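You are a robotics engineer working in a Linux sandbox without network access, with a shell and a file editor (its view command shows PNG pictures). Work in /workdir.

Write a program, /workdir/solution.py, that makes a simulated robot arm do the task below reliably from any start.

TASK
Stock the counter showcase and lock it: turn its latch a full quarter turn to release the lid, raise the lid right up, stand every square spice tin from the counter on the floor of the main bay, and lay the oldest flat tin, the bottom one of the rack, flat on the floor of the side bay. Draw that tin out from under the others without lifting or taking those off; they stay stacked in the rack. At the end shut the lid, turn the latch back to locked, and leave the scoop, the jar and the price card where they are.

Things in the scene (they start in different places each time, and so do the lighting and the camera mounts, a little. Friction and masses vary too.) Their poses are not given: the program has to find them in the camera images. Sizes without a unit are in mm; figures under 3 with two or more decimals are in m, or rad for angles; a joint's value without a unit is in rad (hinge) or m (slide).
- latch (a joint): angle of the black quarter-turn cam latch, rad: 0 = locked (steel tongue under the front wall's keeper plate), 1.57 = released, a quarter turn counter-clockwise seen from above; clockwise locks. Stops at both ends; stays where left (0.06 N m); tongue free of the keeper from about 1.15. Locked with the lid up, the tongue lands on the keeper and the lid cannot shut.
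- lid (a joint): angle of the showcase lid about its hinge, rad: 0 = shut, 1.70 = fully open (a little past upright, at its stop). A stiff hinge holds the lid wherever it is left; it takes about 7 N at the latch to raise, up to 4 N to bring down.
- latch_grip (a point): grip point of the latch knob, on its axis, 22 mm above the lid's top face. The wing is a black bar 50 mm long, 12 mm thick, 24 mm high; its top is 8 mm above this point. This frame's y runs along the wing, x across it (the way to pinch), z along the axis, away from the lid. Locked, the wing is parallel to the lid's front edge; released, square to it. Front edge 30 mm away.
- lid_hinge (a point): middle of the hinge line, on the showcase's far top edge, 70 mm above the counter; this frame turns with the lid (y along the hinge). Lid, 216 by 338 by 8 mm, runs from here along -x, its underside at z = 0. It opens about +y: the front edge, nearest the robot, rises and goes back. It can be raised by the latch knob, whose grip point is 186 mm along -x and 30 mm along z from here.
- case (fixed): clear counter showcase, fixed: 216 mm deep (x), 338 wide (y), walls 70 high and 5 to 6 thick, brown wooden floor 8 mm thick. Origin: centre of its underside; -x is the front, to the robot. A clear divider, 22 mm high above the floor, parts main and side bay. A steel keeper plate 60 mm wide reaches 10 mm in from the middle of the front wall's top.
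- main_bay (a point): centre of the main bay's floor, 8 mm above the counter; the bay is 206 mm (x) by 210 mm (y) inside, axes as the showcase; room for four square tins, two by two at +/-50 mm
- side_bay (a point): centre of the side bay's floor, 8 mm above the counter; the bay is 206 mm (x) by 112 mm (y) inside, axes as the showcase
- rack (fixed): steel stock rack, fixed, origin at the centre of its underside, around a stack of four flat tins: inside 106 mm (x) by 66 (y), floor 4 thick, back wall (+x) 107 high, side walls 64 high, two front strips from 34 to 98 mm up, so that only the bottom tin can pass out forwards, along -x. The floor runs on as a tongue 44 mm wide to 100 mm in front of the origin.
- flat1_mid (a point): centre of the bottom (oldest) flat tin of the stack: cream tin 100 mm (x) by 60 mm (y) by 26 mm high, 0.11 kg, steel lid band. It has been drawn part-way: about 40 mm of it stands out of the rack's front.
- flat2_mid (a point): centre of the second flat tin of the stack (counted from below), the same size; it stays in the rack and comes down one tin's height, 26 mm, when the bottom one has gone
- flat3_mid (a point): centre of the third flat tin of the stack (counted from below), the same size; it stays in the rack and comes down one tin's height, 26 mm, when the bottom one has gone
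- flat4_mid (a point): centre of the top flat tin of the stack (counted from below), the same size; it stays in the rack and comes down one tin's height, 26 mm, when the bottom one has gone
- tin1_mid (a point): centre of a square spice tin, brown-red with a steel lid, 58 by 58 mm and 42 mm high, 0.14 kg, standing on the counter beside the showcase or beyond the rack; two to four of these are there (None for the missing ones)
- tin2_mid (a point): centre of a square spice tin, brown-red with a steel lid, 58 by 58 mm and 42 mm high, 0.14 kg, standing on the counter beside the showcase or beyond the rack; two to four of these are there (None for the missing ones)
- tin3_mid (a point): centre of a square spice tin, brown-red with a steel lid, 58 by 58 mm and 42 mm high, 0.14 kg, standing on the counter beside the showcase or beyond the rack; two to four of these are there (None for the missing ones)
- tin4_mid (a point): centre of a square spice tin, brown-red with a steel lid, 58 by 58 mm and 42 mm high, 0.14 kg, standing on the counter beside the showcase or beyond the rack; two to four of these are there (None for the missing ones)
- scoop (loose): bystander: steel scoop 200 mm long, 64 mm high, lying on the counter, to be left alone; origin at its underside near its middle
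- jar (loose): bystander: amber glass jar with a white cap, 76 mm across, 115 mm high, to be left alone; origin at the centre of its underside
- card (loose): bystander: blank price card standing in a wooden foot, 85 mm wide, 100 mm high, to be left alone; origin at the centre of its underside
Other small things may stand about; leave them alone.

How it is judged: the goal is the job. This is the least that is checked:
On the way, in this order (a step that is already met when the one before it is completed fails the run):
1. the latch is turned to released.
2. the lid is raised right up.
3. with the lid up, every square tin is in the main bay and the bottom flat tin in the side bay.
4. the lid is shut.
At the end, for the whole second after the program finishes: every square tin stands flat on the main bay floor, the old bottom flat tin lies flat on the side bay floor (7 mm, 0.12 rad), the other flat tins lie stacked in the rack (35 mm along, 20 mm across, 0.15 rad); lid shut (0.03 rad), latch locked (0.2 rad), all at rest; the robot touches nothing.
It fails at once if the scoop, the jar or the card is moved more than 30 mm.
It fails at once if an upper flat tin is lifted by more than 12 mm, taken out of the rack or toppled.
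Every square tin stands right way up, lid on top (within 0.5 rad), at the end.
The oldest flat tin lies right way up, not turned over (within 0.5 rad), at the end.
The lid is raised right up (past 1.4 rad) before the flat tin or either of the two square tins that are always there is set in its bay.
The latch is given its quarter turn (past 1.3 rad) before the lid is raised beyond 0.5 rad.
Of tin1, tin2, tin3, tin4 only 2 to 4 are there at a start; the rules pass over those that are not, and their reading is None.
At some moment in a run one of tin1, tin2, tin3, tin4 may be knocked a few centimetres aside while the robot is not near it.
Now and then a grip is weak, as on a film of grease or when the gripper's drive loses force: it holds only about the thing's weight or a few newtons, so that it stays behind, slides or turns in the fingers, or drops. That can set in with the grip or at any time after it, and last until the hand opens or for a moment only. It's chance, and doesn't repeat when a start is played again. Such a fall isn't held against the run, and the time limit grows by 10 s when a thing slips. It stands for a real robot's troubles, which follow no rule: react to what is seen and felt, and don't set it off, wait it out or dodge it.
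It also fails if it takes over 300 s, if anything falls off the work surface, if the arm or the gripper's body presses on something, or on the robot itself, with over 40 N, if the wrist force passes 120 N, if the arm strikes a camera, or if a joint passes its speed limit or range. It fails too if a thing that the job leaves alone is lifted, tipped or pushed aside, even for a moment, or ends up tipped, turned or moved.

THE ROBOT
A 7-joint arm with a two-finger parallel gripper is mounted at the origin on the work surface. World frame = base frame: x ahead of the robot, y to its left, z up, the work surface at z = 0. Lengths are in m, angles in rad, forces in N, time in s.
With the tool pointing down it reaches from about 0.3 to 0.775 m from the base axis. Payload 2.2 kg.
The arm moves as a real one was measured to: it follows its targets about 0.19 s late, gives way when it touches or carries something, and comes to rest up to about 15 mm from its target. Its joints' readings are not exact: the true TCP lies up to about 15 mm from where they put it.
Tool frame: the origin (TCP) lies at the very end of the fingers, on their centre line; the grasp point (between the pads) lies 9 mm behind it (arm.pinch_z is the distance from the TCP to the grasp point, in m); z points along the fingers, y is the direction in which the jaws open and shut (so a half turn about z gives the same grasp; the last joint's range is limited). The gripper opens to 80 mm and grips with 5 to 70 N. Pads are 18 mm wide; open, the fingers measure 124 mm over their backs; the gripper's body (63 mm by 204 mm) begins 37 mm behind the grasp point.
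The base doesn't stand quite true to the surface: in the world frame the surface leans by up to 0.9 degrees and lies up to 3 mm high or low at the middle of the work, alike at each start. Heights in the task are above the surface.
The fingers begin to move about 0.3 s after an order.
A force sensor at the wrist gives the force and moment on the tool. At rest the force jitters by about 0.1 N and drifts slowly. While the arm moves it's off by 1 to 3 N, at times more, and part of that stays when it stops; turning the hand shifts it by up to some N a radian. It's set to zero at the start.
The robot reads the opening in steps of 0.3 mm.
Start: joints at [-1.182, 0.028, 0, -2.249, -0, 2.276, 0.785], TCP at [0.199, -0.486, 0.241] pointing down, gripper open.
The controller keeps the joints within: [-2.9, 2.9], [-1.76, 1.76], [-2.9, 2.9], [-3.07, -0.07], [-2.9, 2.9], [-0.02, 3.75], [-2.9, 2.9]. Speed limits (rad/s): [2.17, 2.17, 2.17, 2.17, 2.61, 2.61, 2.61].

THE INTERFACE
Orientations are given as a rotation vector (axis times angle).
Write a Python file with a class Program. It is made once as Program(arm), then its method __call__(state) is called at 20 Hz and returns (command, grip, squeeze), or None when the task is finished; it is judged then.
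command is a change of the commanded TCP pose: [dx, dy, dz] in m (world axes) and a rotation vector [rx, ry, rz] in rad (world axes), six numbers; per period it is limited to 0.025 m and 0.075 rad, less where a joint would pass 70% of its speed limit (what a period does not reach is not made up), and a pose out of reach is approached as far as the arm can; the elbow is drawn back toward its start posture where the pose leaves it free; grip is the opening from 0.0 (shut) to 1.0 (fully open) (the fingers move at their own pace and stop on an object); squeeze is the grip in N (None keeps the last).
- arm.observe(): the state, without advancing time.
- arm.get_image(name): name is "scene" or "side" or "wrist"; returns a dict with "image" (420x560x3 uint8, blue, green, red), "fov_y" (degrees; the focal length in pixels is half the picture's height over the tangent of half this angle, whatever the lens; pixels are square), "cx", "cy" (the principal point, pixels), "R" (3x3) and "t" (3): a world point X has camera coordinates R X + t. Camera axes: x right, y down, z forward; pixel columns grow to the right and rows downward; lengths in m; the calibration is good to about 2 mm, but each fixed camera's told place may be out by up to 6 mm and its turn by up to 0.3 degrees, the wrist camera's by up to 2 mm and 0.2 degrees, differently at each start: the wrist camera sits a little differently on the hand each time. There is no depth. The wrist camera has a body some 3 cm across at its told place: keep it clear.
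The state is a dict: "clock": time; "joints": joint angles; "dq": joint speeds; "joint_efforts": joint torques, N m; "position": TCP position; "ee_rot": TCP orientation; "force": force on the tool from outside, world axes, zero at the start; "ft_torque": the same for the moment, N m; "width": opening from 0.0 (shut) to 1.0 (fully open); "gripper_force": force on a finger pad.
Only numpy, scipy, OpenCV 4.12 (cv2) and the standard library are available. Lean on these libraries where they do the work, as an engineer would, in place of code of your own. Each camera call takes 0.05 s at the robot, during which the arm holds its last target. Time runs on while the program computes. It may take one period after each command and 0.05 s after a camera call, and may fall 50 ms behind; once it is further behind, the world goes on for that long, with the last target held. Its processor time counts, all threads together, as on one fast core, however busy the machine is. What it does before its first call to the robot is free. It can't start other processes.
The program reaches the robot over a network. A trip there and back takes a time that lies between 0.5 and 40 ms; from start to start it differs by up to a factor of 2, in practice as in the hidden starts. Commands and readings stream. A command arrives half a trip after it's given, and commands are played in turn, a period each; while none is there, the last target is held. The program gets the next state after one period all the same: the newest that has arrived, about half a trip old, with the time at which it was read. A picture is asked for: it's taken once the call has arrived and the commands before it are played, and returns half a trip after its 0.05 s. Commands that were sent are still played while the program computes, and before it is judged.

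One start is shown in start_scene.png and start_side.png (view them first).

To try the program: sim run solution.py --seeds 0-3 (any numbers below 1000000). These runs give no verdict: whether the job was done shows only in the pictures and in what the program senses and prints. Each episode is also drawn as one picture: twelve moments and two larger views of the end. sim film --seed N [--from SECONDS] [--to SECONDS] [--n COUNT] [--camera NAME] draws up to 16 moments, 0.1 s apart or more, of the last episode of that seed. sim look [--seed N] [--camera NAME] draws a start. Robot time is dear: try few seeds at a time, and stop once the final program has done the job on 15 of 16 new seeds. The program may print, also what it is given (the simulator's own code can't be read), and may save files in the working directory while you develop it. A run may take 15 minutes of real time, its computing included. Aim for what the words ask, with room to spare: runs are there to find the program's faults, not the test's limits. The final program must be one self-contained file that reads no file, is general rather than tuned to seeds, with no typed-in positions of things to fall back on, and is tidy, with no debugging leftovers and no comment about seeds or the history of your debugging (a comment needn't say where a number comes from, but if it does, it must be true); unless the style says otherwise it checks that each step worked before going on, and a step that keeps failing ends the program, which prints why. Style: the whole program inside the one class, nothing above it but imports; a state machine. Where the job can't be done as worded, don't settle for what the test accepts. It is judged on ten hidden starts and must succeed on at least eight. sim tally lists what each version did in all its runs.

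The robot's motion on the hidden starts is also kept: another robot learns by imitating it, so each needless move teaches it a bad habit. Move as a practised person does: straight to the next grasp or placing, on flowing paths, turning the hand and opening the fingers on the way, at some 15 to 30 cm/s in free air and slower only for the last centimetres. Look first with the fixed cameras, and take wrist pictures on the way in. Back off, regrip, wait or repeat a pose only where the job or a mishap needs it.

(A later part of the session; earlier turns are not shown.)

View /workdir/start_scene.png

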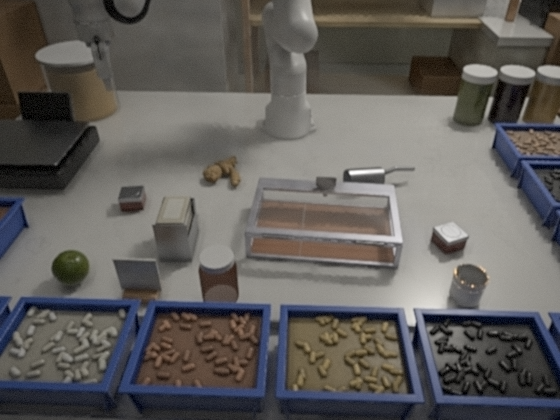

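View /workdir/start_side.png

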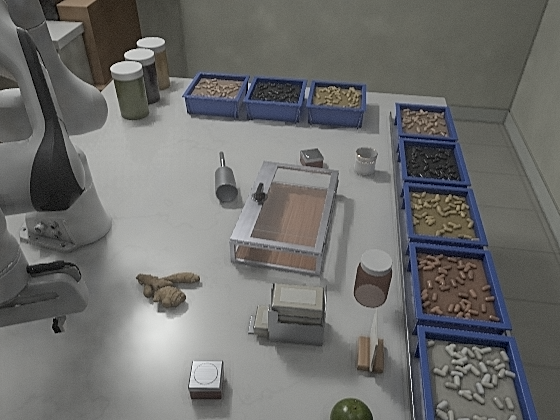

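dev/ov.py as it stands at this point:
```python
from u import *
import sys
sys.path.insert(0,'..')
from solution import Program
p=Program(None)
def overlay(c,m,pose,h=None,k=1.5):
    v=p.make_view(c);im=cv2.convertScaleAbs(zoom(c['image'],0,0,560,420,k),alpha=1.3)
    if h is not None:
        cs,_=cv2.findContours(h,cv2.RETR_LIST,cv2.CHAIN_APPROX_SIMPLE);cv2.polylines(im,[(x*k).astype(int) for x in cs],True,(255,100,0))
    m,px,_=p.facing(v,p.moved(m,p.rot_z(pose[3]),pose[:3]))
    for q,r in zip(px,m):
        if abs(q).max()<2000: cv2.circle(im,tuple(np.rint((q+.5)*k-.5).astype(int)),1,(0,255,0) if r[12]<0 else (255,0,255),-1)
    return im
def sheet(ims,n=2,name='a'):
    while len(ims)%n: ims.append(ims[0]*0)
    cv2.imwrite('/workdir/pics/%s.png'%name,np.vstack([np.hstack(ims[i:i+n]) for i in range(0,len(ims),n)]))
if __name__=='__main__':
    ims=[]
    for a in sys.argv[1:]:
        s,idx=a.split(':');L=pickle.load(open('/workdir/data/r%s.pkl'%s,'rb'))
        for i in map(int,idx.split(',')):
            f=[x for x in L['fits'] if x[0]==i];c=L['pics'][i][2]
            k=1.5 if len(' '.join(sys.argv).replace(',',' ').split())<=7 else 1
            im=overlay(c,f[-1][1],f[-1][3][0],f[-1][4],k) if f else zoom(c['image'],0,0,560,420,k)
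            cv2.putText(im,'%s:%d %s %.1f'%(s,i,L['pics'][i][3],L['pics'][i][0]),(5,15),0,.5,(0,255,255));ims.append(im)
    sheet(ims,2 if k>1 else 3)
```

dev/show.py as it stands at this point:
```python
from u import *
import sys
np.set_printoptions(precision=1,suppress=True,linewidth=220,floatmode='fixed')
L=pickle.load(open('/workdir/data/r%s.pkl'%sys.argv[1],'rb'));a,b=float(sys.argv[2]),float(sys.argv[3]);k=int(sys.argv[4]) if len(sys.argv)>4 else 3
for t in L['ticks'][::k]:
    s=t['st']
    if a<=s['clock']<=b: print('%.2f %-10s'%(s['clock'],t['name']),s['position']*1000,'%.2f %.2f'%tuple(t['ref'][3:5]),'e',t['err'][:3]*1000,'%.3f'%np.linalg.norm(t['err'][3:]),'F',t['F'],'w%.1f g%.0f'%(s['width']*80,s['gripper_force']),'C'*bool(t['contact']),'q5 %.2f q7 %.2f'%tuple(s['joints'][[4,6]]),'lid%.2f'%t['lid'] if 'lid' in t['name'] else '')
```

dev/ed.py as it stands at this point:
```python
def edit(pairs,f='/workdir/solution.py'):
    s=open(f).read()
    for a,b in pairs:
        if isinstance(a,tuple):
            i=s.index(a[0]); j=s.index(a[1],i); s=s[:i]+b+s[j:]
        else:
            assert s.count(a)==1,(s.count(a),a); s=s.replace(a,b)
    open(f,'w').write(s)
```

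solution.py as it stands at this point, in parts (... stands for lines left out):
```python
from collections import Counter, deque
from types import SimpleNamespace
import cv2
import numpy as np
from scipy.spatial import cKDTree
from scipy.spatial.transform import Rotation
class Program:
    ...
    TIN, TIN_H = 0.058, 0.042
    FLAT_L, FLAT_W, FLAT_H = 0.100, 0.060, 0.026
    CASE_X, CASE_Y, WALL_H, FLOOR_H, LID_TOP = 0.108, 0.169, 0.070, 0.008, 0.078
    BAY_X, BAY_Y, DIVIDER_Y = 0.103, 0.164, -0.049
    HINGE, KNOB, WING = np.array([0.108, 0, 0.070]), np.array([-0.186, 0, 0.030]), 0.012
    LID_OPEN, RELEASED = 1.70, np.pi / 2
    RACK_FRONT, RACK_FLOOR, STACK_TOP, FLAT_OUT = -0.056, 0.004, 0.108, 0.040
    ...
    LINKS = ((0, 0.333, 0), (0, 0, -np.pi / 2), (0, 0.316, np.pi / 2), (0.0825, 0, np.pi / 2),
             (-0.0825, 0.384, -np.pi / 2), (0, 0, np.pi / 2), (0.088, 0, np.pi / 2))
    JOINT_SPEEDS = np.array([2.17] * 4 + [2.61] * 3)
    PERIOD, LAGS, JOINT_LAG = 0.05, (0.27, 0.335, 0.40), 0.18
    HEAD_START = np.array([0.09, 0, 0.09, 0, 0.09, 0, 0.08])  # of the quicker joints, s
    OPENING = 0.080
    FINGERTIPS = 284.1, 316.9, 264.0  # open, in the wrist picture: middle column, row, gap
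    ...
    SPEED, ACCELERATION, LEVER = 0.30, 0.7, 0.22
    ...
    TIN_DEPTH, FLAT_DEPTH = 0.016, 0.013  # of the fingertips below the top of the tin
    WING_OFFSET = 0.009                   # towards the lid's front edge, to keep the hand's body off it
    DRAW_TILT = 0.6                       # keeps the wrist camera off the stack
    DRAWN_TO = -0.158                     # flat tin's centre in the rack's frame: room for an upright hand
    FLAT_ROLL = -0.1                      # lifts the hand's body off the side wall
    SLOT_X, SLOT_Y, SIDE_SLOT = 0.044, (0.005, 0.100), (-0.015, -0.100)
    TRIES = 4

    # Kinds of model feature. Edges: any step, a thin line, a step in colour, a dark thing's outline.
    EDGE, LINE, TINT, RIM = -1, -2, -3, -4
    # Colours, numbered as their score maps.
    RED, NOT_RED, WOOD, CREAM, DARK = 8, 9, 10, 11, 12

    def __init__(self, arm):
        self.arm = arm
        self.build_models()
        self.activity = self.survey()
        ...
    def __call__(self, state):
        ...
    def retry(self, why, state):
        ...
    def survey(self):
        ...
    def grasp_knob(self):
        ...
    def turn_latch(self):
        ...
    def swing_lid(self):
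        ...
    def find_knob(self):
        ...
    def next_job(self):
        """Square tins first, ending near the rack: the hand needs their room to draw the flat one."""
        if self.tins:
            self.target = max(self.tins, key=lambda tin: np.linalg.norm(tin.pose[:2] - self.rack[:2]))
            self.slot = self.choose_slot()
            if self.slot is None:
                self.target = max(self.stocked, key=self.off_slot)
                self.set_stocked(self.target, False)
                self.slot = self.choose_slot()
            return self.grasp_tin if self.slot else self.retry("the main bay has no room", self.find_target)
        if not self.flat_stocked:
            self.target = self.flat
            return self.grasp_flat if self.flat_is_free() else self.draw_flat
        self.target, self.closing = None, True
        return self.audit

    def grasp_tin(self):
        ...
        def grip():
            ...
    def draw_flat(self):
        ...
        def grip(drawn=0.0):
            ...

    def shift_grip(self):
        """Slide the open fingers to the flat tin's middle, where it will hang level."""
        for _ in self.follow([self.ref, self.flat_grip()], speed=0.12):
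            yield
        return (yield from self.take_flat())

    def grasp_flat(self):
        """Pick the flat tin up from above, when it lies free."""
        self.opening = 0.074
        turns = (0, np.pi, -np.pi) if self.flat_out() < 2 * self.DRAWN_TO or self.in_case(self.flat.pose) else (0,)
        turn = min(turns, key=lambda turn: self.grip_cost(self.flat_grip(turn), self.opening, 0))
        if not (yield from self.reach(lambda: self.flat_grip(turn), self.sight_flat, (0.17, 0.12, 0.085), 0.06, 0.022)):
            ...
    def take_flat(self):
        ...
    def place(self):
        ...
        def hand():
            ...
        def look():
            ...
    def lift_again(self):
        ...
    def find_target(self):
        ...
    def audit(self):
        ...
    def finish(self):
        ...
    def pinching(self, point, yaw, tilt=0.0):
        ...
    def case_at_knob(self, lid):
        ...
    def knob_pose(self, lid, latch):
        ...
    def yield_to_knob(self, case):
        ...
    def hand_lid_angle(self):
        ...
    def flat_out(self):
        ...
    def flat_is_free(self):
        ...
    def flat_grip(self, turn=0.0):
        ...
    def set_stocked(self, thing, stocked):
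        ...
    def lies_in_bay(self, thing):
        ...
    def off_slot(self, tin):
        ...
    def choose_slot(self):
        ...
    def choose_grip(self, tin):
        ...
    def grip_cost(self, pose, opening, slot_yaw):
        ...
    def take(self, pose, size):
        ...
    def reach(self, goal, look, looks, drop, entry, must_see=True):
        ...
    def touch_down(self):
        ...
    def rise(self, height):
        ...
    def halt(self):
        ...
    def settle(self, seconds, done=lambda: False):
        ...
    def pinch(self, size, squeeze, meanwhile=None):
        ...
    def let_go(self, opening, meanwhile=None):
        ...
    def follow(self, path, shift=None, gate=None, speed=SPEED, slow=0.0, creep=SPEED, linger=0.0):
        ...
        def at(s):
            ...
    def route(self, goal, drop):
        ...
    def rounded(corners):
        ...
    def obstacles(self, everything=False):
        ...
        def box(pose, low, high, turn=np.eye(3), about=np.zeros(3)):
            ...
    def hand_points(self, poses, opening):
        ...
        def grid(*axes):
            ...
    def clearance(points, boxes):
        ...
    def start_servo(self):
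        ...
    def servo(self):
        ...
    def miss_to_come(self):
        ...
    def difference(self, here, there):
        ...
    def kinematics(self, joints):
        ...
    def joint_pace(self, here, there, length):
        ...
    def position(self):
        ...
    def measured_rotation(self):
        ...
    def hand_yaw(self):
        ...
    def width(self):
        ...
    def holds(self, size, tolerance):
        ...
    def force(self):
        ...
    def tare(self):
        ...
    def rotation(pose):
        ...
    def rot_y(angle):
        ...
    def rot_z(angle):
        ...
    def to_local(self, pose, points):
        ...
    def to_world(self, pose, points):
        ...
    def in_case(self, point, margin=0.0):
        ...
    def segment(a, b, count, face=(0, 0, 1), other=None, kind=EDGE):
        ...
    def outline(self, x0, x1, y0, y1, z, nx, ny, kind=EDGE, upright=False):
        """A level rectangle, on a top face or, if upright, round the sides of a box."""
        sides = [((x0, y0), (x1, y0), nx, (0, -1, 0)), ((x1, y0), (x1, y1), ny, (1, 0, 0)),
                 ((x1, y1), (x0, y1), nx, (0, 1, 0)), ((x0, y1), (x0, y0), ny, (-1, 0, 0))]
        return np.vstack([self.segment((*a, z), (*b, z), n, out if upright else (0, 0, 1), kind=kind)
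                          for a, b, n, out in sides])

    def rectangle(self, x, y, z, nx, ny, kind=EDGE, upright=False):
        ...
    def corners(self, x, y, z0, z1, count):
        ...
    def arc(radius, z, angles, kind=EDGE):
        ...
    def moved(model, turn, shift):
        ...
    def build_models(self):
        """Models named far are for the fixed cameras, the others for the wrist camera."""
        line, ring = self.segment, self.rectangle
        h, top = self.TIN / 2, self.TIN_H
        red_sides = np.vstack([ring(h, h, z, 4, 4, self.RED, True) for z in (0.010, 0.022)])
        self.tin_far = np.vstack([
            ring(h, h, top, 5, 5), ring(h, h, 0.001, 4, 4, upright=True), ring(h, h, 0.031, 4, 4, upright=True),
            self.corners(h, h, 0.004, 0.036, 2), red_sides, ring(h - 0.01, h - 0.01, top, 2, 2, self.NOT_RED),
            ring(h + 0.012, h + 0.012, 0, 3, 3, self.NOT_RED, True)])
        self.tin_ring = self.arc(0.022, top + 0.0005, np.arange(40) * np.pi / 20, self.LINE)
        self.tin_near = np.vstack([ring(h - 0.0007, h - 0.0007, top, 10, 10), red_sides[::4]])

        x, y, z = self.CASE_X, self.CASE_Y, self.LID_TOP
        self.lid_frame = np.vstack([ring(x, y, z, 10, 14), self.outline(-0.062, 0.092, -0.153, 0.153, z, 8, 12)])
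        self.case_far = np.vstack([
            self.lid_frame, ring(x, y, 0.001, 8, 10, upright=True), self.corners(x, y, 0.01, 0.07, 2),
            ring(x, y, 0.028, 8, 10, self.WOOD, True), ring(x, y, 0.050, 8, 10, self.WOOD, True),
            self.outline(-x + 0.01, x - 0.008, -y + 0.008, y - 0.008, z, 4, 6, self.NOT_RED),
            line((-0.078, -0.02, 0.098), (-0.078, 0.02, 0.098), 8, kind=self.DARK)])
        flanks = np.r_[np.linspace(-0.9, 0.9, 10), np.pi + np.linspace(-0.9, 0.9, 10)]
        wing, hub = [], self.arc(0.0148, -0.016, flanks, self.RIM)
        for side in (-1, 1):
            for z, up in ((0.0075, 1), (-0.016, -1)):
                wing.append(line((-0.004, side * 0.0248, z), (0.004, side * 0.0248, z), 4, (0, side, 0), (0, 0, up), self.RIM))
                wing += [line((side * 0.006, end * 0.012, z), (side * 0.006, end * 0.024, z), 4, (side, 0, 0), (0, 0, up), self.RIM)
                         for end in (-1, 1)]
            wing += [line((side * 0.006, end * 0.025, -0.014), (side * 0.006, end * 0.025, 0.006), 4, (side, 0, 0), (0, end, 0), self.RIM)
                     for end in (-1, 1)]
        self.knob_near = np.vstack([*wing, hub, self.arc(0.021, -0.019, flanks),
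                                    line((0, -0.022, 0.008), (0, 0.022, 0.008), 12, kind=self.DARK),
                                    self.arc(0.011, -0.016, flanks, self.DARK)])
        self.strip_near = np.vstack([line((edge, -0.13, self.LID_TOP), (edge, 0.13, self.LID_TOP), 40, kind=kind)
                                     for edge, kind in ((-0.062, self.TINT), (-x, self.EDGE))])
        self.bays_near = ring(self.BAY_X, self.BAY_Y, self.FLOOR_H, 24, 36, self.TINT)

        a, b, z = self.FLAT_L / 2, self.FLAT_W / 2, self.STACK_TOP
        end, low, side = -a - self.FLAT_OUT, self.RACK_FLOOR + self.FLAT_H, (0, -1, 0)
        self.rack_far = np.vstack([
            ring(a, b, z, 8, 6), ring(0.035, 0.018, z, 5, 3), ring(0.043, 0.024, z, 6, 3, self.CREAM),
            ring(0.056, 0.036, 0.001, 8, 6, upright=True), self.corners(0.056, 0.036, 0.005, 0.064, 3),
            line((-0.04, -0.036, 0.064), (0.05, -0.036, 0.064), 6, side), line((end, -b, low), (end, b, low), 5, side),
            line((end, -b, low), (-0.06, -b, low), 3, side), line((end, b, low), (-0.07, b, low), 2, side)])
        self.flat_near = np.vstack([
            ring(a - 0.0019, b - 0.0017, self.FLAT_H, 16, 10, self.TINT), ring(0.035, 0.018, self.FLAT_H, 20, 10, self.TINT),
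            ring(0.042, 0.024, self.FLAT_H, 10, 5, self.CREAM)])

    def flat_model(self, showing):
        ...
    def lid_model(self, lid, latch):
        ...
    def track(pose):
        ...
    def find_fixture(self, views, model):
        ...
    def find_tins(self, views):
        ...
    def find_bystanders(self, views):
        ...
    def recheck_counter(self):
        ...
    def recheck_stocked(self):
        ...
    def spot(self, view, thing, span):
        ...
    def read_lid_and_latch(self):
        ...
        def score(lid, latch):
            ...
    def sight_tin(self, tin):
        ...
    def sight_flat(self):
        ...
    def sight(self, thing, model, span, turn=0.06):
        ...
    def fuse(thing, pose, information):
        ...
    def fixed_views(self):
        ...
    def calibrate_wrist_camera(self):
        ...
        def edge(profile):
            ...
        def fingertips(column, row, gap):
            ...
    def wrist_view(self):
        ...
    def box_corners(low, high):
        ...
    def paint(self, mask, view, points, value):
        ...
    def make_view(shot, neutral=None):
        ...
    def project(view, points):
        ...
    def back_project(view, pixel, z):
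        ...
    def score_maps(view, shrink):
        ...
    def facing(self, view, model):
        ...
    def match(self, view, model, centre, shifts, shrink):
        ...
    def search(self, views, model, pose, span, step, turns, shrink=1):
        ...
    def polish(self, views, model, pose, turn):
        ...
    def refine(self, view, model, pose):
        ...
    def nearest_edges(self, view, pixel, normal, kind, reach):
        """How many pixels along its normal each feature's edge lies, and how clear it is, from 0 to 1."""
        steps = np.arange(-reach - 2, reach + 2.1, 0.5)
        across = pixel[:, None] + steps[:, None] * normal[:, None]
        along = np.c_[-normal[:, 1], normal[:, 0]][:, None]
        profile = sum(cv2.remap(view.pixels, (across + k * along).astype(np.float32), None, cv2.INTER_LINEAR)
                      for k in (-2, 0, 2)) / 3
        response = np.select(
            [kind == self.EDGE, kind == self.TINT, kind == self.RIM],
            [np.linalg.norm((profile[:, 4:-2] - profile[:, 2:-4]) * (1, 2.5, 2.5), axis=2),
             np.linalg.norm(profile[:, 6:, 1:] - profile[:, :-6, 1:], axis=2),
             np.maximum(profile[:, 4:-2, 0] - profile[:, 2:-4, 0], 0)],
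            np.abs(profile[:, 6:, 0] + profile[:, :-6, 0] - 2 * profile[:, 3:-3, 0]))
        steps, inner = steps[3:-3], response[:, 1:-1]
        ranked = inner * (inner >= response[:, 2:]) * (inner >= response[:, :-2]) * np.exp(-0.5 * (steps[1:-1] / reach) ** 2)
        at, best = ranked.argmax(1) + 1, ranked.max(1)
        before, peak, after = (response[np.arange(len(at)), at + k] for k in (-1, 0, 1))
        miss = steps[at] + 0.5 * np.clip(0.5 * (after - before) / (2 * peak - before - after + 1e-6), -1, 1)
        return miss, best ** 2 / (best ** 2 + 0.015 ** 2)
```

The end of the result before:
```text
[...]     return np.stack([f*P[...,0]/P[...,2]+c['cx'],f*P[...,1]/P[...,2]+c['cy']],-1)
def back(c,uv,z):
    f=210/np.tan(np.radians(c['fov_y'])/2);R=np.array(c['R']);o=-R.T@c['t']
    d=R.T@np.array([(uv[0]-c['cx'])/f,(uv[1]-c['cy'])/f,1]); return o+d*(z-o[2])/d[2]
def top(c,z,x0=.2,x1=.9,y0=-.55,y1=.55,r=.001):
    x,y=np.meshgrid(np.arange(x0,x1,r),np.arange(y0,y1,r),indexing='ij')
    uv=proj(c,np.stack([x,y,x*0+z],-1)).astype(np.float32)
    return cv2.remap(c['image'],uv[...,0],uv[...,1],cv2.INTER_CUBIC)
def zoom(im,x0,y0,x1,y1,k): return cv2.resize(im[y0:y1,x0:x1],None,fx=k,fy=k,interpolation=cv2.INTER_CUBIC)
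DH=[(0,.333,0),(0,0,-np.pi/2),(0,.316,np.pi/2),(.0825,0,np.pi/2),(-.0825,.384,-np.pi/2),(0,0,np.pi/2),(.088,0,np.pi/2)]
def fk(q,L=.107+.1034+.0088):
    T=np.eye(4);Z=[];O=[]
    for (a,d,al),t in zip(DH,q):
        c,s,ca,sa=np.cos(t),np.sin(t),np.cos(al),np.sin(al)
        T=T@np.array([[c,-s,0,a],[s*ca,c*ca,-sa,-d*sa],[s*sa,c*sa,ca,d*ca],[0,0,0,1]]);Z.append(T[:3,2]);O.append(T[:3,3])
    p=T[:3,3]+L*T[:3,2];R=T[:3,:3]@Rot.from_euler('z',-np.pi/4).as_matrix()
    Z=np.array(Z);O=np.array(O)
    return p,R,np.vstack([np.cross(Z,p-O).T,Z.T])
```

```bash
cd /workdir/dev; python3 ov.py 2:36,37,40 4:28,29,35
```

View /workdir/pics/a.png

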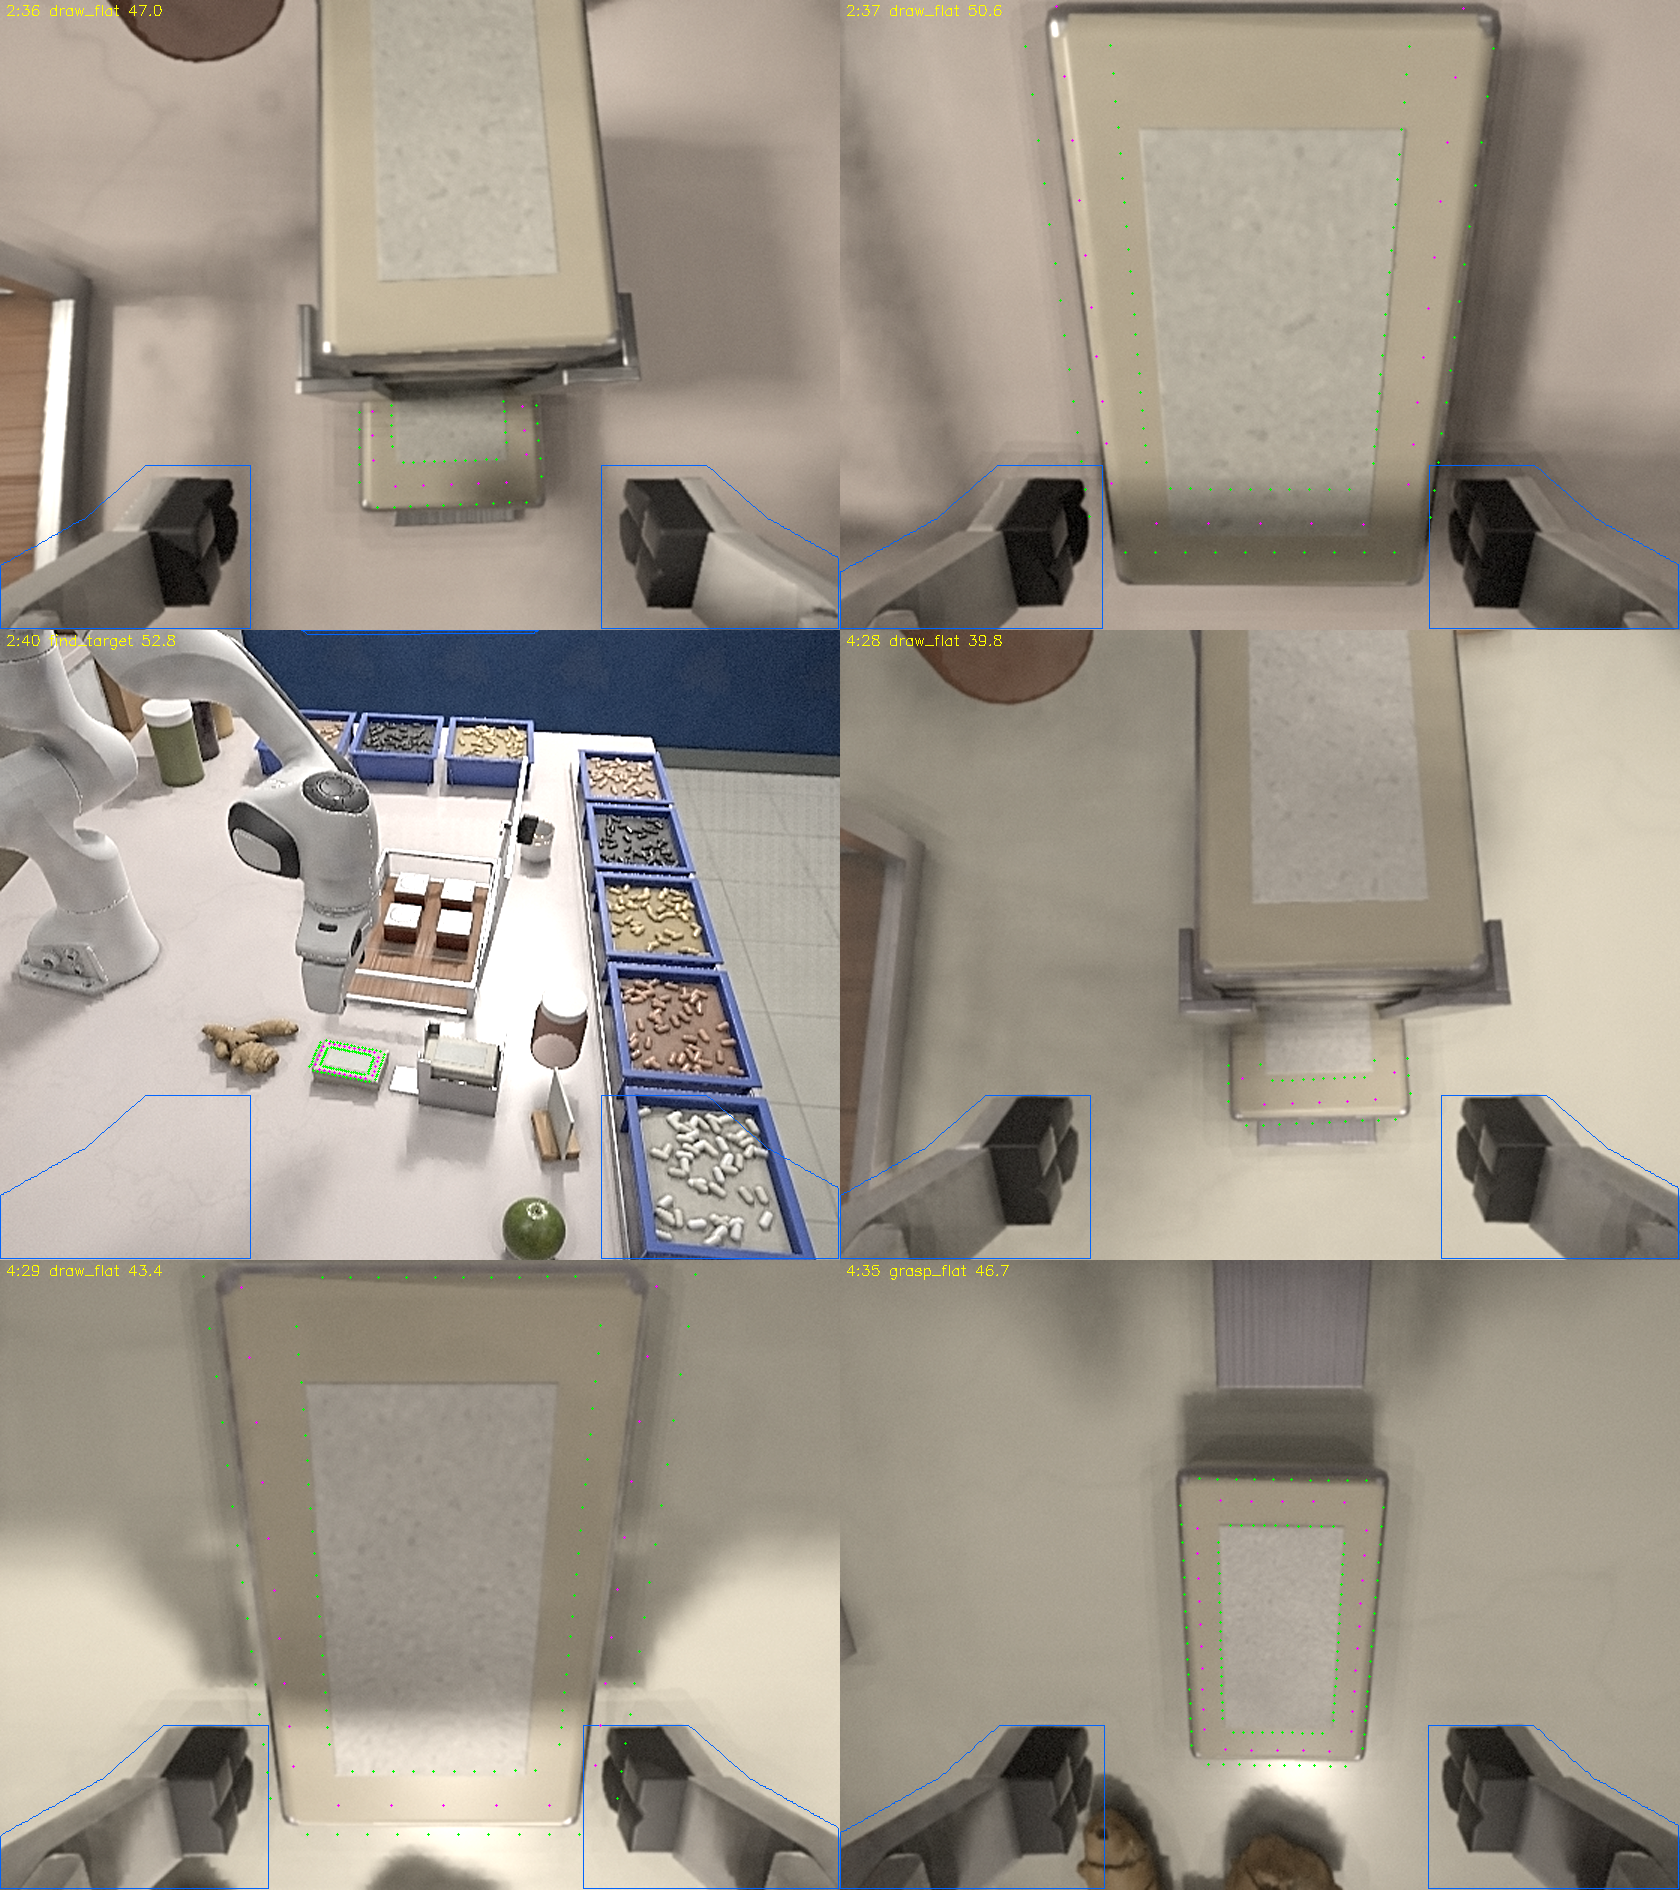

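```bash
cd /workdir/dev; cat > m1.py <<'E'
from ov import *
ims=[]
for s,i,z in ((2,37,.029),(4,29,.029),(4,35,.029),(3,27,.029)):
    L=pickle.load(open('/workdir/data/r%d.pkl'%s,'rb'));c=L['pics'][i][2]
    f=[x for x in L['fits'] if x[0]==i][-1];pose=f[3][0]
    a,b=np.meshgrid(np.arange(-.075,.075,.0002),np.arange(-.04,.04,.0002))
    X=p.to_world(np.r_[pose[:2],z,pose[3]],np.stack([a,b,a*0],-1))
    uv=proj(c,X).astype(np.float32)
    im=cv2.convertScaleAbs(cv2.remap(c['image'],uv[...,0],uv[...,1],cv2.INTER_CUBIC),alpha=1.4)
    for k in range(0,750,25): cv2.line(im,(k,0),(k,6+6*(k%50==0)),(0,0,255))
    for k in range(0,400,25): cv2.line(im,(0,k),(6+6*(k%50==0),k),(0,0,255))
    ims.append(im)
sheet(ims)
E
python3 m1.py; python3 show.py 2 47 51 3
```

View /workdir/pics/a.png

```text
47.12 draw_flat  [ 531.0 -211.6   84.8] -0.11 0.60 e [ 5.3 -0.1 -3.6] 0.026 F [-0.2  0.3 -0.7] w80.0 g0  q5 -0.13 q7 0.50 
47.27 draw_flat  [ 533.0 -213.3   69.8] -0.11 0.60 e [ 3.0  1.0 -2.8] 0.024 F [-0.1  0.2 -0.3] w80.0 g0  q5 -0.14 q7 0.49 
47.42 draw_flat  [ 534.5 -214.9   59.7] -0.10 0.60 e [ 1.1  2.4 -2.0] 0.017 F [0.2 0.4 0.1] w80.0 g0  q5 -0.15 q7 0.48 
47.57 draw_flat  [ 534.5 -217.4   50.9] -0.10 0.60 e [0.9 4.8 0.9] 0.012 F [-0.1  0.5  0.7] w80.0 g0  q5 -0.16 q7 0.46 
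47.72 draw_flat  [ 534.1 -217.1   40.6] -0.10 0.60 e [1.1 4.4 1.0] 0.009 F [-0.1  0.5  0.6] w80.0 g0  q5 -0.16 q7 0.45 
47.87 draw_flat  [ 534.7 -214.6   31.0] -0.10 0.60 e [ 0.5  2.0 -0.2] 0.008 F [-0.3  1.0  0.0] w80.0 g0  q5 -0.16 q7 0.45 
48.02 draw_flat  [ 535.6 -213.2   25.1] -0.10 0.60 e [-0.5  0.5 -1.3] 0.008 F [ 0.4  0.5 -0.1] w80.0 g0  q5 -0.16 q7 0.44 
48.17 draw_flat  [ 536.1 -213.5   23.3] -0.10 0.60 e [-1.0  0.9 -0.3] 0.008 F [0.2 0.7 0.1] w77.2 g0 C q5 -0.16 q7 0.44 
48.32 draw_flat  [ 536.1 -214.0   23.1] -0.10 0.60 e [-1.0  1.3 -0.1] 0.008 F [ 0.1  0.8 -0.0] w63.6 g0 C q5 -0.16 q7 0.44 
48.47 draw_flat  [ 536.2 -214.0   23.1] -0.10 0.60 e [-1.0  1.3 -0.1] 0.008 F [-0.4  0.9  0.7] w59.6 g20  q5 -0.16 q7 0.44 
48.62 draw_flat  [ 536.2 -214.0   23.1] -0.10 0.58 e [-1.0  1.3 -0.1] 0.008 F [-0.4  1.0  0.5] w59.6 g20  q5 -0.16 q7 0.44 
48.77 draw_flat  [ 535.3 -213.7   22.9] -0.10 0.49 e [-1.6  1.1  0.0] 0.008 F [1.3 0.4 2.6] w59.6 g20  q5 -0.16 q7 0.44 
48.92 draw_flat  [ 530.6 -212.6   22.8] -0.10 0.41 e [-7.8  1.2  0.1] 0.013 F [2.5 0.8 5.4] w59.6 g20  q5 -0.16 q7 0.44 
49.07 draw_flat  [ 520.0 -211.7   22.1] -0.10 0.32 e [-13.2   1.8   0.5] 0.031 F [2.1 0.6 4.8] w59.6 g20  q5 -0.15 q7 0.44 
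49.22 draw_flat  [ 503.2 -211.0   21.1] -0.10 0.23 e [-12.0   2.8   1.1] 0.030 F [1.2 0.9 5.4] w59.6 g20  q5 -0.13 q7 0.44 
49.37 draw_flat  [ 481.9 -209.8   20.1] -0.10 0.14 e [-6.2  3.1  1.8] 0.023 F [1.5 0.6 4.0] w59.6 g20  q5 -0.10 q7 0.44 
49.52 draw_flat  [ 461.0 -207.9   19.2] -0.10 0.06 e [-0.9  2.8  2.2] 0.023 F [1.0 0.3 2.6] w59.6 g20  q5 -0.08 q7 0.44 
49.67 draw_flat  [ 442.6 -205.6   17.8] -0.10 0.00 e [1.9 2.0 2.1] 0.018 F [0.6 1.4 2.4] w59.6 g20  q5 -0.08 q7 0.46 
49.82 draw_flat  [ 426.5 -203.4   16.5] -0.10 0.00 e [2.4 1.4 1.8] 0.009 F [0.5 0.7 2.0] w59.6 g20  q5 -0.08 q7 0.48 
49.97 draw_flat  [ 416.2 -201.5   15.0] -0.10 0.00 e [-0.3  0.7  2.4] 0.021 F [0.1 0.4 0.5] w59.6 g20  q5 -0.08 q7 0.49 
50.12 draw_flat  [ 413.4 -201.2   14.6] -0.10 0.00 e [-2.2  1.0  2.8] 0.026 F [0.5 0.6 1.4] w59.6 g20  q5 -0.08 q7 0.50 
50.27 draw_flat  [ 411.9 -201.2   15.3] -0.10 0.00 e [-1.0  1.0  2.1] 0.018 F [0.5 0.5 1.9] w59.6 g20  q5 -0.08 q7 0.50 
50.42 draw_flat  [ 410.0 -200.9   16.0] -0.10 0.00 e [0.9 0.7 1.5] 0.008 F [-0.1  0.8  0.3] w62.4 g0  q5 -0.08 q7 0.50 
50.57 find_target [ 408.6 -200.5   15.4] -0.10 0.00 e [2.3 0.3 2.0] 0.006 F [ 0.3  0.8 -0.0] w74.2 g0  q5 -0.08 q7 0.50 
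50.81 find_target [ 408.6 -200.1   15.3] -0.10 0.00 e [ 2.3 -0.1  2.1] 0.005 F [ 0.5  0.8 -0.1] w75.9 g0  q5 -0.08 q7 0.50 
50.96 find_target [ 408.7 -199.9   15.3] -0.10 0.00 e [ 2.2 -0.4  2.1] 0.004 F [ 0.3  0.7 -0.1] w75.9 g0  q5 -0.08 q7 0.50
```

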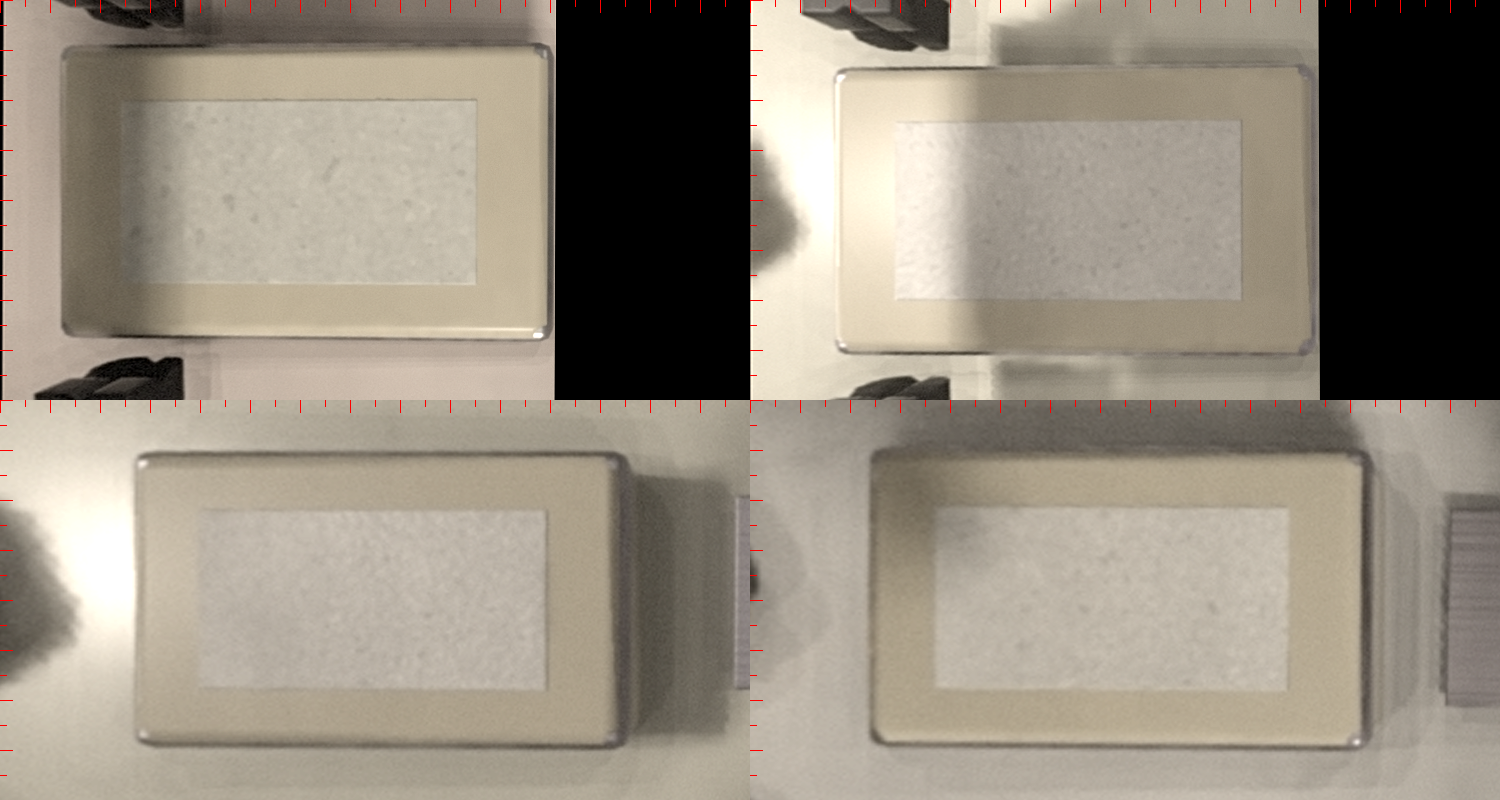

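```bash
cd /workdir/dev; cat > m2.py <<'E'
from ov import *
np.set_printoptions(precision=3,suppress=True,linewidth=220,floatmode='fixed')
# chroma profile across the label and outline edges at a known pose
for s,i,z in ((2,40,.004),(4,35,.0025),(4,32,.0025),(3,26,.003),(5,40,.003)):
    L=pickle.load(open('/workdir/data/r%d.pkl'%s,'rb'))
    if L['pics'][i][1]!='wrist': i-=2
    c=L['pics'][i][2]
    f=[x for x in L['fits'] if x[0] in(i,i+2)][0];pose=f[3][0].copy()
    v=p.make_view(c)
    a,b=np.meshgrid(np.arange(-.02,.02,.001),np.arange(-.034,.0341,.001))
    X=p.to_world(np.r_[pose[:2],z+.026,pose[3]],np.stack([a,b,a*0],-1))
    im=cv2.remap(v.pixels,p.project(v,X).astype(np.float32),None,cv2.INTER_LINEAR).mean(1)
    print(s,i)
    for k in range(3): print(' '.join('%3d'%x for x in im[:,k]*100))
print(' '.join('%3d'%x for x in range(-34,35)))
E
python3 m2.py
```

```text
2 38
-42 -44 -47 -51 -47 -29 -10   0   0   0   0   0   0   0  -1  -2   2   4   4   4   4   4   4   4   4   4   4   4   4   4   4   4   4   4   4   3   3   4   4   4   4   3   3   3   3   3   3   3   3   3   4   5   0  -1  -1  -1  -1   0   0   1   5   5  -8 -22 -18 -14 -13 -11  -8
  0   0   0   0   0   0  -1  -1  -1  -1  -1  -1  -1  -1  -1  -2  -3  -3  -4  -4  -4  -4  -4  -4  -4  -4  -4  -4  -4  -4  -4  -4  -4  -4  -4  -4  -4  -4  -4  -4  -4  -4  -4  -4  -4  -4  -4  -4  -4  -3  -3  -3  -2  -1  -1  -1  -1  -1  -1  -1  -1  -1  -1   0   0   0   0   0   0
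  0   0   0   2   4   5   4   5   5   5   5   5   5   5   4   3   1   0   0   0   0   0   0   0   0   0   0   0   0   0   0   0   0   0   0   0   0   0   0   0   0   0   0   0   0   0   0   0   0   0   1   2   4   5   6   6   6   6   6   5   4   3   3   2   1   0   0   0   0
4 35
 -5  -5  -4  -5 -22 -33 -16  -8  -4  -3  -3  -3  -3  -3  -3  -3   1   7   7   7   7   7   7   7   7   7   6   7   7   6   6   6   5   5   5   5   4   4   4   4   4   3   3   4   3   3   3   3   4   4   4   2  -3  -5  -5  -6  -6  -6  -6  -6  -7 -12 -22 -36 -17  -7  -7  -7  -7
  0   0   0   0   0   2   2   2   2   2   2   2   1   1   1   1   0   0   0   0   0   0   0   0   0   0   0   0   0   0   0   0   0   0   0   0   0   0   0   0   0   0   0   0   0   0   0   0   0   0   0   0   1   1   2   2   2   2   2   2   2   2   2   1   0   0   0   0   0
  0   0   0  -1   0   1   2   2   2   2   2   2   2   2   2   0  -1  -3  -3  -3  -3  -3  -3  -3  -3  -3  -3  -3  -3  -3  -3  -3  -3  -3  -3  -3  -3  -3  -3  -3  -3  -3  -3  -3  -3  -3  -3  -3  -3  -3  -3  -2   0   1   2   2   3   3   3   3   3   2   2   1   0   0   0   0   0
4 30
 -8  -9 -10 -17 -31 -28 -14  -7  -5  -5  -5  -5  -5  -5  -5  -4   1   5   5   5   5   5   5   5   5   4   4   4   4   4   4   4   4   4   4   4   3   3   4   3   3   3   3   3   3   3   3   3   3   3   3   0  -4  -6  -6  -6  -6  -6  -6  -6  -7 -12 -23 -37 -29 -16 -13 -12 -10
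  0   0   0   0   1   2   1   2   2   2   2   2   2   2   1   1   0   0   0   0   0   0   0   0   0   0   0   0   0   0   0   0   0   0   0   0   0   0   0   0   0   0   0   0   0   0   0   0   0   0   0   0   1   1   2   2   2   2   2   2   2   2   2   2   1   0   0   0   0
  0   0   0   0   1   2   2   2   2   3   3   3   3   2   2   0  -1  -2  -3  -3  -3  -3  -3  -3  -3  -3  -3  -3  -3  -3  -3  -3  -3  -3  -3  -3  -3  -3  -3  -3  -3  -3  -3  -3  -3  -3  -3  -3  -3  -3  -3  -1   0   1   2   3   3   3   3   3   2   2   2   2   0   0   0   0   0
3 26
-51 -51 -52 -50 -45 -30 -13  -5  -4  -4  -4  -4  -5  -5  -5  -3   4   5   6   6   6   6   5   5   5   5   5   6   6   6   6   6   6   6   6   5   5   5   5   5   5   5   4   4   4   4   4   3   3   3   4   3  -1  -4  -3  -3  -3  -3  -2  -1   0   2 -10 -27 -10  -2  -2  -1   0
  0   0   0   1   2   2   2   2   2   2   2   2   2   2   2   1   0   0   0   0   0   0   0   0   0   0   0   0   0   0   0   0   0   0   0   0   0   0   0   0   0   0   0   0   0   0   0   0   0   0   0   0   1   2   2   2   2   2   2   2   2   1   2   2   0   0   0   0   0
  1   0   0   1   3   5   6   6   7   7   7   7   7   6   5   3   1   0   0   0   0   0   0   0   0   0   0   0   0   0   0   0   0   0   0   0   0   0   0   0   0   0   0   0   0   0   0   0   0   0   0   2   4   6   6   7   7   7   7   7   6   5   4   3   0   0   0   0   0
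5 38
-52 -53 -56 -57 -50 -30 -11  -2   0  -1  -1  -1  -1  -2  -3  -2   0   2   2   3   2   2   2   3   3   3   3   2   2   2   2   2   2   2   2   3   3   3   2   2   2   2   2   3   3   3   2   2   2   2   4   4   0  -2  -2  -1  -1   0   0   3   7   4 -10 -23 -20 -17 -16 -15 -13
  0   0   0   1   2   1   1   1   1   1   1   1   1   1   2   2   2   2   2   2   2   2   2   2   2   2   2   2   2   2   2   2   2   2   2   2   2   2   2   2   2   2   2   2   2   2   2   2   2   2   2   1   1   1   1   1   1   1   1   1   1   1   1   1   0   0   0   0   0
  0   0   0   1   3   4   4   5   5   6   6   6   6   5   4   3   1   0   0   0   0   0   0   0   0   0   0   0   0   0   0   0   0   0   0   0   0   0   0   0   0   0   0   0   0   0   0   0   0   0   1   2   4   5   6   6   6   6   6   5   3   2   2   1   0   0   0   0   0
-34 -33 -32 -31 -30 -29 -28 -27 -26 -25 -24 -23 -22 -21 -20 -19 -18 -17 -16 -15 -14 -13 -12 -11 -10  -9  -8  -7  -6  -5  -4  -3  -2  -1   0   1   2   3   4   5   6   7   8   9  10  11  12  13  14  15  16  17  18  19  20  21  22  23  24  25  26  27  28  29  30  31  32  33  34
```

```bash
cd /workdir/dev; cat > e1.py <<'E'
from ed import edit
edit([
("""    # Kinds of model feature. Edges: any step, a thin line, a step in colour, a dark thing's outline.
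    EDGE, LINE, TINT, RIM = -1, -2, -3, -4
""","""    # Kinds of model feature. Edges: any step, a thin line, a step in colour, the outline of
    # a dark thing, and the outline of a pale patch.
    EDGE, LINE, TINT, RIM, PALE = -1, -2, -3, -4, -5
"""),
("""        return np.vstack([self.segment((*a, z), (*b, z), n, out if upright else (0, 0, 1), kind=kind)
                          for a, b, n, out in sides])
""","""        return np.vstack([self.segment((*a, z), (*b, z), n, out if upright else (0, 0, 1), out if kind == self.PALE else None, kind)
                          for a, b, n, out in sides])
"""),
("""            ring(a - 0.0019, b - 0.0017, self.FLAT_H, 16, 10, self.TINT), ring(0.035, 0.018, self.FLAT_H, 20, 10, self.TINT),
""","""            ring(a - 0.0017, b - 0.0015, self.FLAT_H, 20, 12, self.PALE), ring(0.035, 0.018, self.FLAT_H, 20, 10, self.PALE),
"""),
("""            [kind == self.EDGE, kind == self.TINT, kind == self.RIM],""","""            [kind == self.EDGE, kind == self.TINT, kind == self.RIM, kind == self.PALE],"""),
("""             np.maximum(profile[:, 4:-2, 0] - profile[:, 2:-4, 0], 0)],""","""             np.maximum(profile[:, 4:-2, 0] - profile[:, 2:-4, 0], 0),
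             np.maximum(profile[:, 1:-5, 0] - profile[:, 5:-1, 0], 0)],"""),
])
E
python3 e1.py
cat > m3.py <<'E'
from ov import *
from types import SimpleNamespace as NS
np.set_printoptions(precision=1,suppress=True,linewidth=220,floatmode='fixed')
ims=[]
for s in (2,3,4,5):
    L=pickle.load(open('/workdir/data/r%d.pkl'%s,'rb'))
    F=L['final'];print(s,'case z',F['case'].pose[2]*1000,'rack',F['rack']*1000,[round(f[3][0][2]*1000,1) for f in L['fits'] if len(f[1])==40][-3:])
    neutral=p.make_view(L['pics'][2][2]).typical
    for i,m,p0,(pp,I,q),h in L['fits']:
        if L['pics'][i][3] not in('draw_flat','grasp_flat','find_target'):continue
        if L['pics'][i][1]!='wrist': i-=2
        c=L['pics'][i][2];v=p.make_view(c,neutral);v.hidden=h
        mod=p.flat_near if len(m)>100 else p.flat_model(.04)
        def fit(mod,st,span):
            a,sc=p.search([v],mod,st,span,.003,np.array([-1,0,1])*.06,2)
            a,sc=p.search([v],mod,a,(.002,.002,.002),.001,np.array([-1,0,1])*.02,2)
            b,I,q=p.refine(v,mod,a); return b,I,q,a,sc
        st=pp.copy();st[2]=.004 if len(m)>100 else .008
        b,I,q,a,sc=fit(mod,st,(.021,.018,.009))
        o='%d %d tcpz %.0f  search %s %.2f fit %s sdz %.1f q %.2f'%(s,i,L['pics'][i][4]['position'][2]*1000,a*1000,sc,b*1000,np.sqrt(np.linalg.inv(I+np.eye(4))[2,2])*1000,q)
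        if len(m)<100:
            st=F['rack']+(0,0,.086,0)
            b2,I,q,a,sc=fit(p.flat_near,st,(.018,.018,.012)); o+=' | top %s %.2f sdz %.1f q %.2f'%(b2*1000-(0,0,78,0),sc,np.sqrt(np.linalg.inv(I+np.eye(4))[2,2])*1000,q)
            if s in(2,4): ims.append(overlay(c,p.flat_near,b2,h,1))
        print(o)
sheet(ims,3)
E
python3 m3.py
```

```text
2 case z 8.566521002955646 rack [ 609.3 -216.0    0.0  -99.7] [np.float64(23.1), np.float64(9.2), np.float64(6.4)]
2 34 tcpz 128  search [ 568.5 -215.2   11.0  -85.1] 0.71 fit [ 569.3 -212.2   16.7 -107.5] sdz 1.3 q 0.52 | top [ 594.3 -205.6   12.6 -105.4] 0.45 sdz 1.7 q 0.69
2 35 tcpz 123  search [ 567.3 -216.5    9.0  -80.4] 0.68 fit [ 567.3 -217.5    9.4 -122.0] sdz 1.3 q 0.51 | top [ 605.3 -220.4   11.4  -98.5] 0.67 sdz 0.3 q 0.42
2 36 tcpz 103  search [ 564.9 -217.7   -0.0 -134.0] 0.66 fit [ 566.0 -216.3    6.0 -101.0] sdz 1.0 q 0.46 | top [ 590.9 -219.5    9.5  -88.0] 0.62 sdz 0.2 q 0.46
2 37 tcpz 15  search [ 446.1 -204.5    4.0 -114.6] 0.77 fit [ 445.9 -204.5    4.7 -112.6] sdz 0.1 q 0.43
2 38 tcpz 179  search [ 444.7 -210.9    5.0 -123.1] 0.84 fit [ 444.4 -210.8    3.9 -122.2] sdz 0.6 q 0.70
2 41 tcpz 183  search [ 443.5 -211.3    3.0 -122.1] 0.84 fit [ 444.1 -211.0    3.5 -121.9] sdz 0.6 q 0.68
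2 44 tcpz 182  search [ 443.5 -211.2    3.0 -121.7] 0.84 fit [ 444.1 -210.9    3.5 -122.2] sdz 0.6 q 0.68
2 47 tcpz 182  search [ 443.2 -211.4    3.0 -137.3] 0.84 fit [ 443.9 -211.0    3.0 -124.0] sdz 0.6 q 0.63
3 case z 7.582926986155191 rack [ 589.1 -228.0    0.0  -83.4] [np.float64(5.5), np.float64(5.2), np.float64(4.4)]
3 18 tcpz 126  search [ 554.8 -225.4   17.0  -87.6] 0.64 fit [ 555.6 -224.2   17.3  -59.4] sdz 1.6 q 0.49 | top [ 589.0 -225.6  -31.8  -80.6] 0.43 sdz 2.8 q 0.59
3 19 tcpz 129  search [ 553.2 -227.9   13.0  -84.1] 0.64 fit [ 554.0 -227.7   13.6  -63.0] sdz 1.2 q 0.55 | top [ 589.0 -227.3   14.6  -77.9] 0.79 sdz 0.3 q 0.37
3 20 tcpz 105  search [ 552.7 -228.7   15.0  -92.2] 0.68 fit [ 553.0 -228.3   13.1  -59.9] sdz 1.2 q 0.50 | top [ 587.7 -227.9   11.8  -69.9] 0.75 sdz 0.2 q 0.66
3 21 tcpz 16  search [ 413.5 -216.1    4.0  -81.1] 0.60 fit [ 413.4 -216.3    4.1  -80.1] sdz 0.1 q 0.40
3 22 tcpz 179  search [ 424.9 -222.9    6.0  -94.5] 0.91 fit [ 424.9 -223.3    3.6  -94.0] sdz 0.6 q 0.67
3 25 tcpz 178  search [ 426.0 -222.9    9.0  -94.5] 0.91 fit [ 424.9 -223.2    3.7  -92.9] sdz 0.6 q 0.69
3 26 tcpz 137  search [ 425.5 -221.3    5.0  -92.8] 0.91 fit [ 425.8 -221.5    3.6  -92.6] sdz 0.4 q 0.64
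3 27 tcpz 103  search [ 426.4 -220.5    6.0  -93.4] 0.89 fit [ 426.5 -220.6    4.0  -89.0] sdz 0.4 q 0.57
4 case z 10.940009551331766 rack [ 600.2 -229.9    0.0  -75.0] [np.float64(9.0), np.float64(8.1), np.float64(7.0)]
4 26 tcpz 128  search [ 573.2 -225.3   13.0  -68.0] 0.67 fit [ 573.9 -224.2   14.0  -63.3] sdz 1.7 q 0.44 | top [ 598.8 -215.9    7.3  -80.8] 0.38 sdz 2.2 q 0.53
4 27 tcpz 117  search [ 572.2 -228.6   10.0 -103.5] 0.67 fit [ 572.4 -227.6    9.5  -75.7] sdz 1.3 q 0.47 | top [ 608.9 -228.4   11.9  -79.0] 0.63 sdz 0.4 q 0.41
4 28 tcpz 106  search [ 570.5 -229.1    1.0  -67.6] 0.61 fit [ 571.4 -228.2    7.3  -70.4] sdz 0.9 q 0.67 | top [ 608.5 -229.1    9.7  -68.8] 0.67 sdz 0.2 q 0.58
4 29 tcpz 18  search [ 437.6 -216.3    2.0  -64.0] 0.61 fit [ 436.8 -216.6    2.1  -67.8] sdz 0.1 q 0.42
4 30 tcpz 180  search [ 435.0 -222.5    5.0  -76.8] 0.81 fit [ 434.2 -222.8    0.3  -73.7] sdz 0.7 q 0.66
4 33 tcpz 180  search [ 435.3 -222.5    5.0  -74.3] 0.81 fit [ 434.2 -222.8    0.1  -73.5] sdz 0.7 q 0.70
4 34 tcpz 141  search [ 435.5 -220.8    2.0  -74.2] 0.80 fit [ 434.7 -221.0    0.9  -72.8] sdz 0.5 q 0.68
4 35 tcpz 94  search [ 436.0 -219.5    2.0  -72.2] 0.77 fit [ 435.4 -219.6    1.5  -70.4] sdz 0.4 q 0.59
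5 case z 9.753665864157709 rack [ 584.0 -228.8    0.0 -118.5] [np.float64(8.6), np.float64(8.1), np.float64(5.8)]
5 34 tcpz 128  search [ 550.5 -224.5    7.0 -110.3] 0.77 fit [ 550.9 -222.1   11.5 -118.8] sdz 1.5 q 0.42 | top [ 587.6 -217.2  -13.9 -105.5] 0.46 sdz 2.0 q 0.27
5 35 tcpz 120  search [ 549.8 -222.0   13.0 -100.3] 0.71 fit [ 549.7 -223.7    9.2 -113.8] sdz 1.1 q 0.61 | top [ 576.1 -228.4   10.8 -128.3] 0.57 sdz 0.4 q 0.31
5 36 tcpz 102  search [ 547.9 -223.0   10.0  -57.8] 0.69 fit [ 548.1 -223.8    9.0 -102.4] sdz 0.9 q 0.64 | top [ 574.8 -228.8   10.2 -104.8] 0.64 sdz 0.2 q 0.61
5 37 tcpz 16  search [ 430.8 -209.6    3.0 -109.0] 0.56 fit [ 431.3 -209.4    2.9 -112.1] sdz 0.1 q 0.41
5 38 tcpz 181  search [ 422.1 -215.1    2.0 -120.7] 0.85 fit [ 422.6 -214.6    2.8 -121.7] sdz 0.6 q 0.71
5 41 tcpz 184  search [ 421.8 -215.4    2.0 -109.0] 0.85 fit [ 422.5 -214.8    2.7 -121.9] sdz 0.6 q 0.68
5 44 tcpz 184  search [ 421.8 -214.5    2.0 -124.7] 0.85 fit [ 422.6 -214.7    2.7 -123.2] sdz 0.6 q 0.68
5 47 tcpz 184  search [ 423.0 -215.3    5.0 -106.4] 0.84 fit [ 422.5 -214.7    2.7 -122.1] sdz 0.6 q 0.68
```

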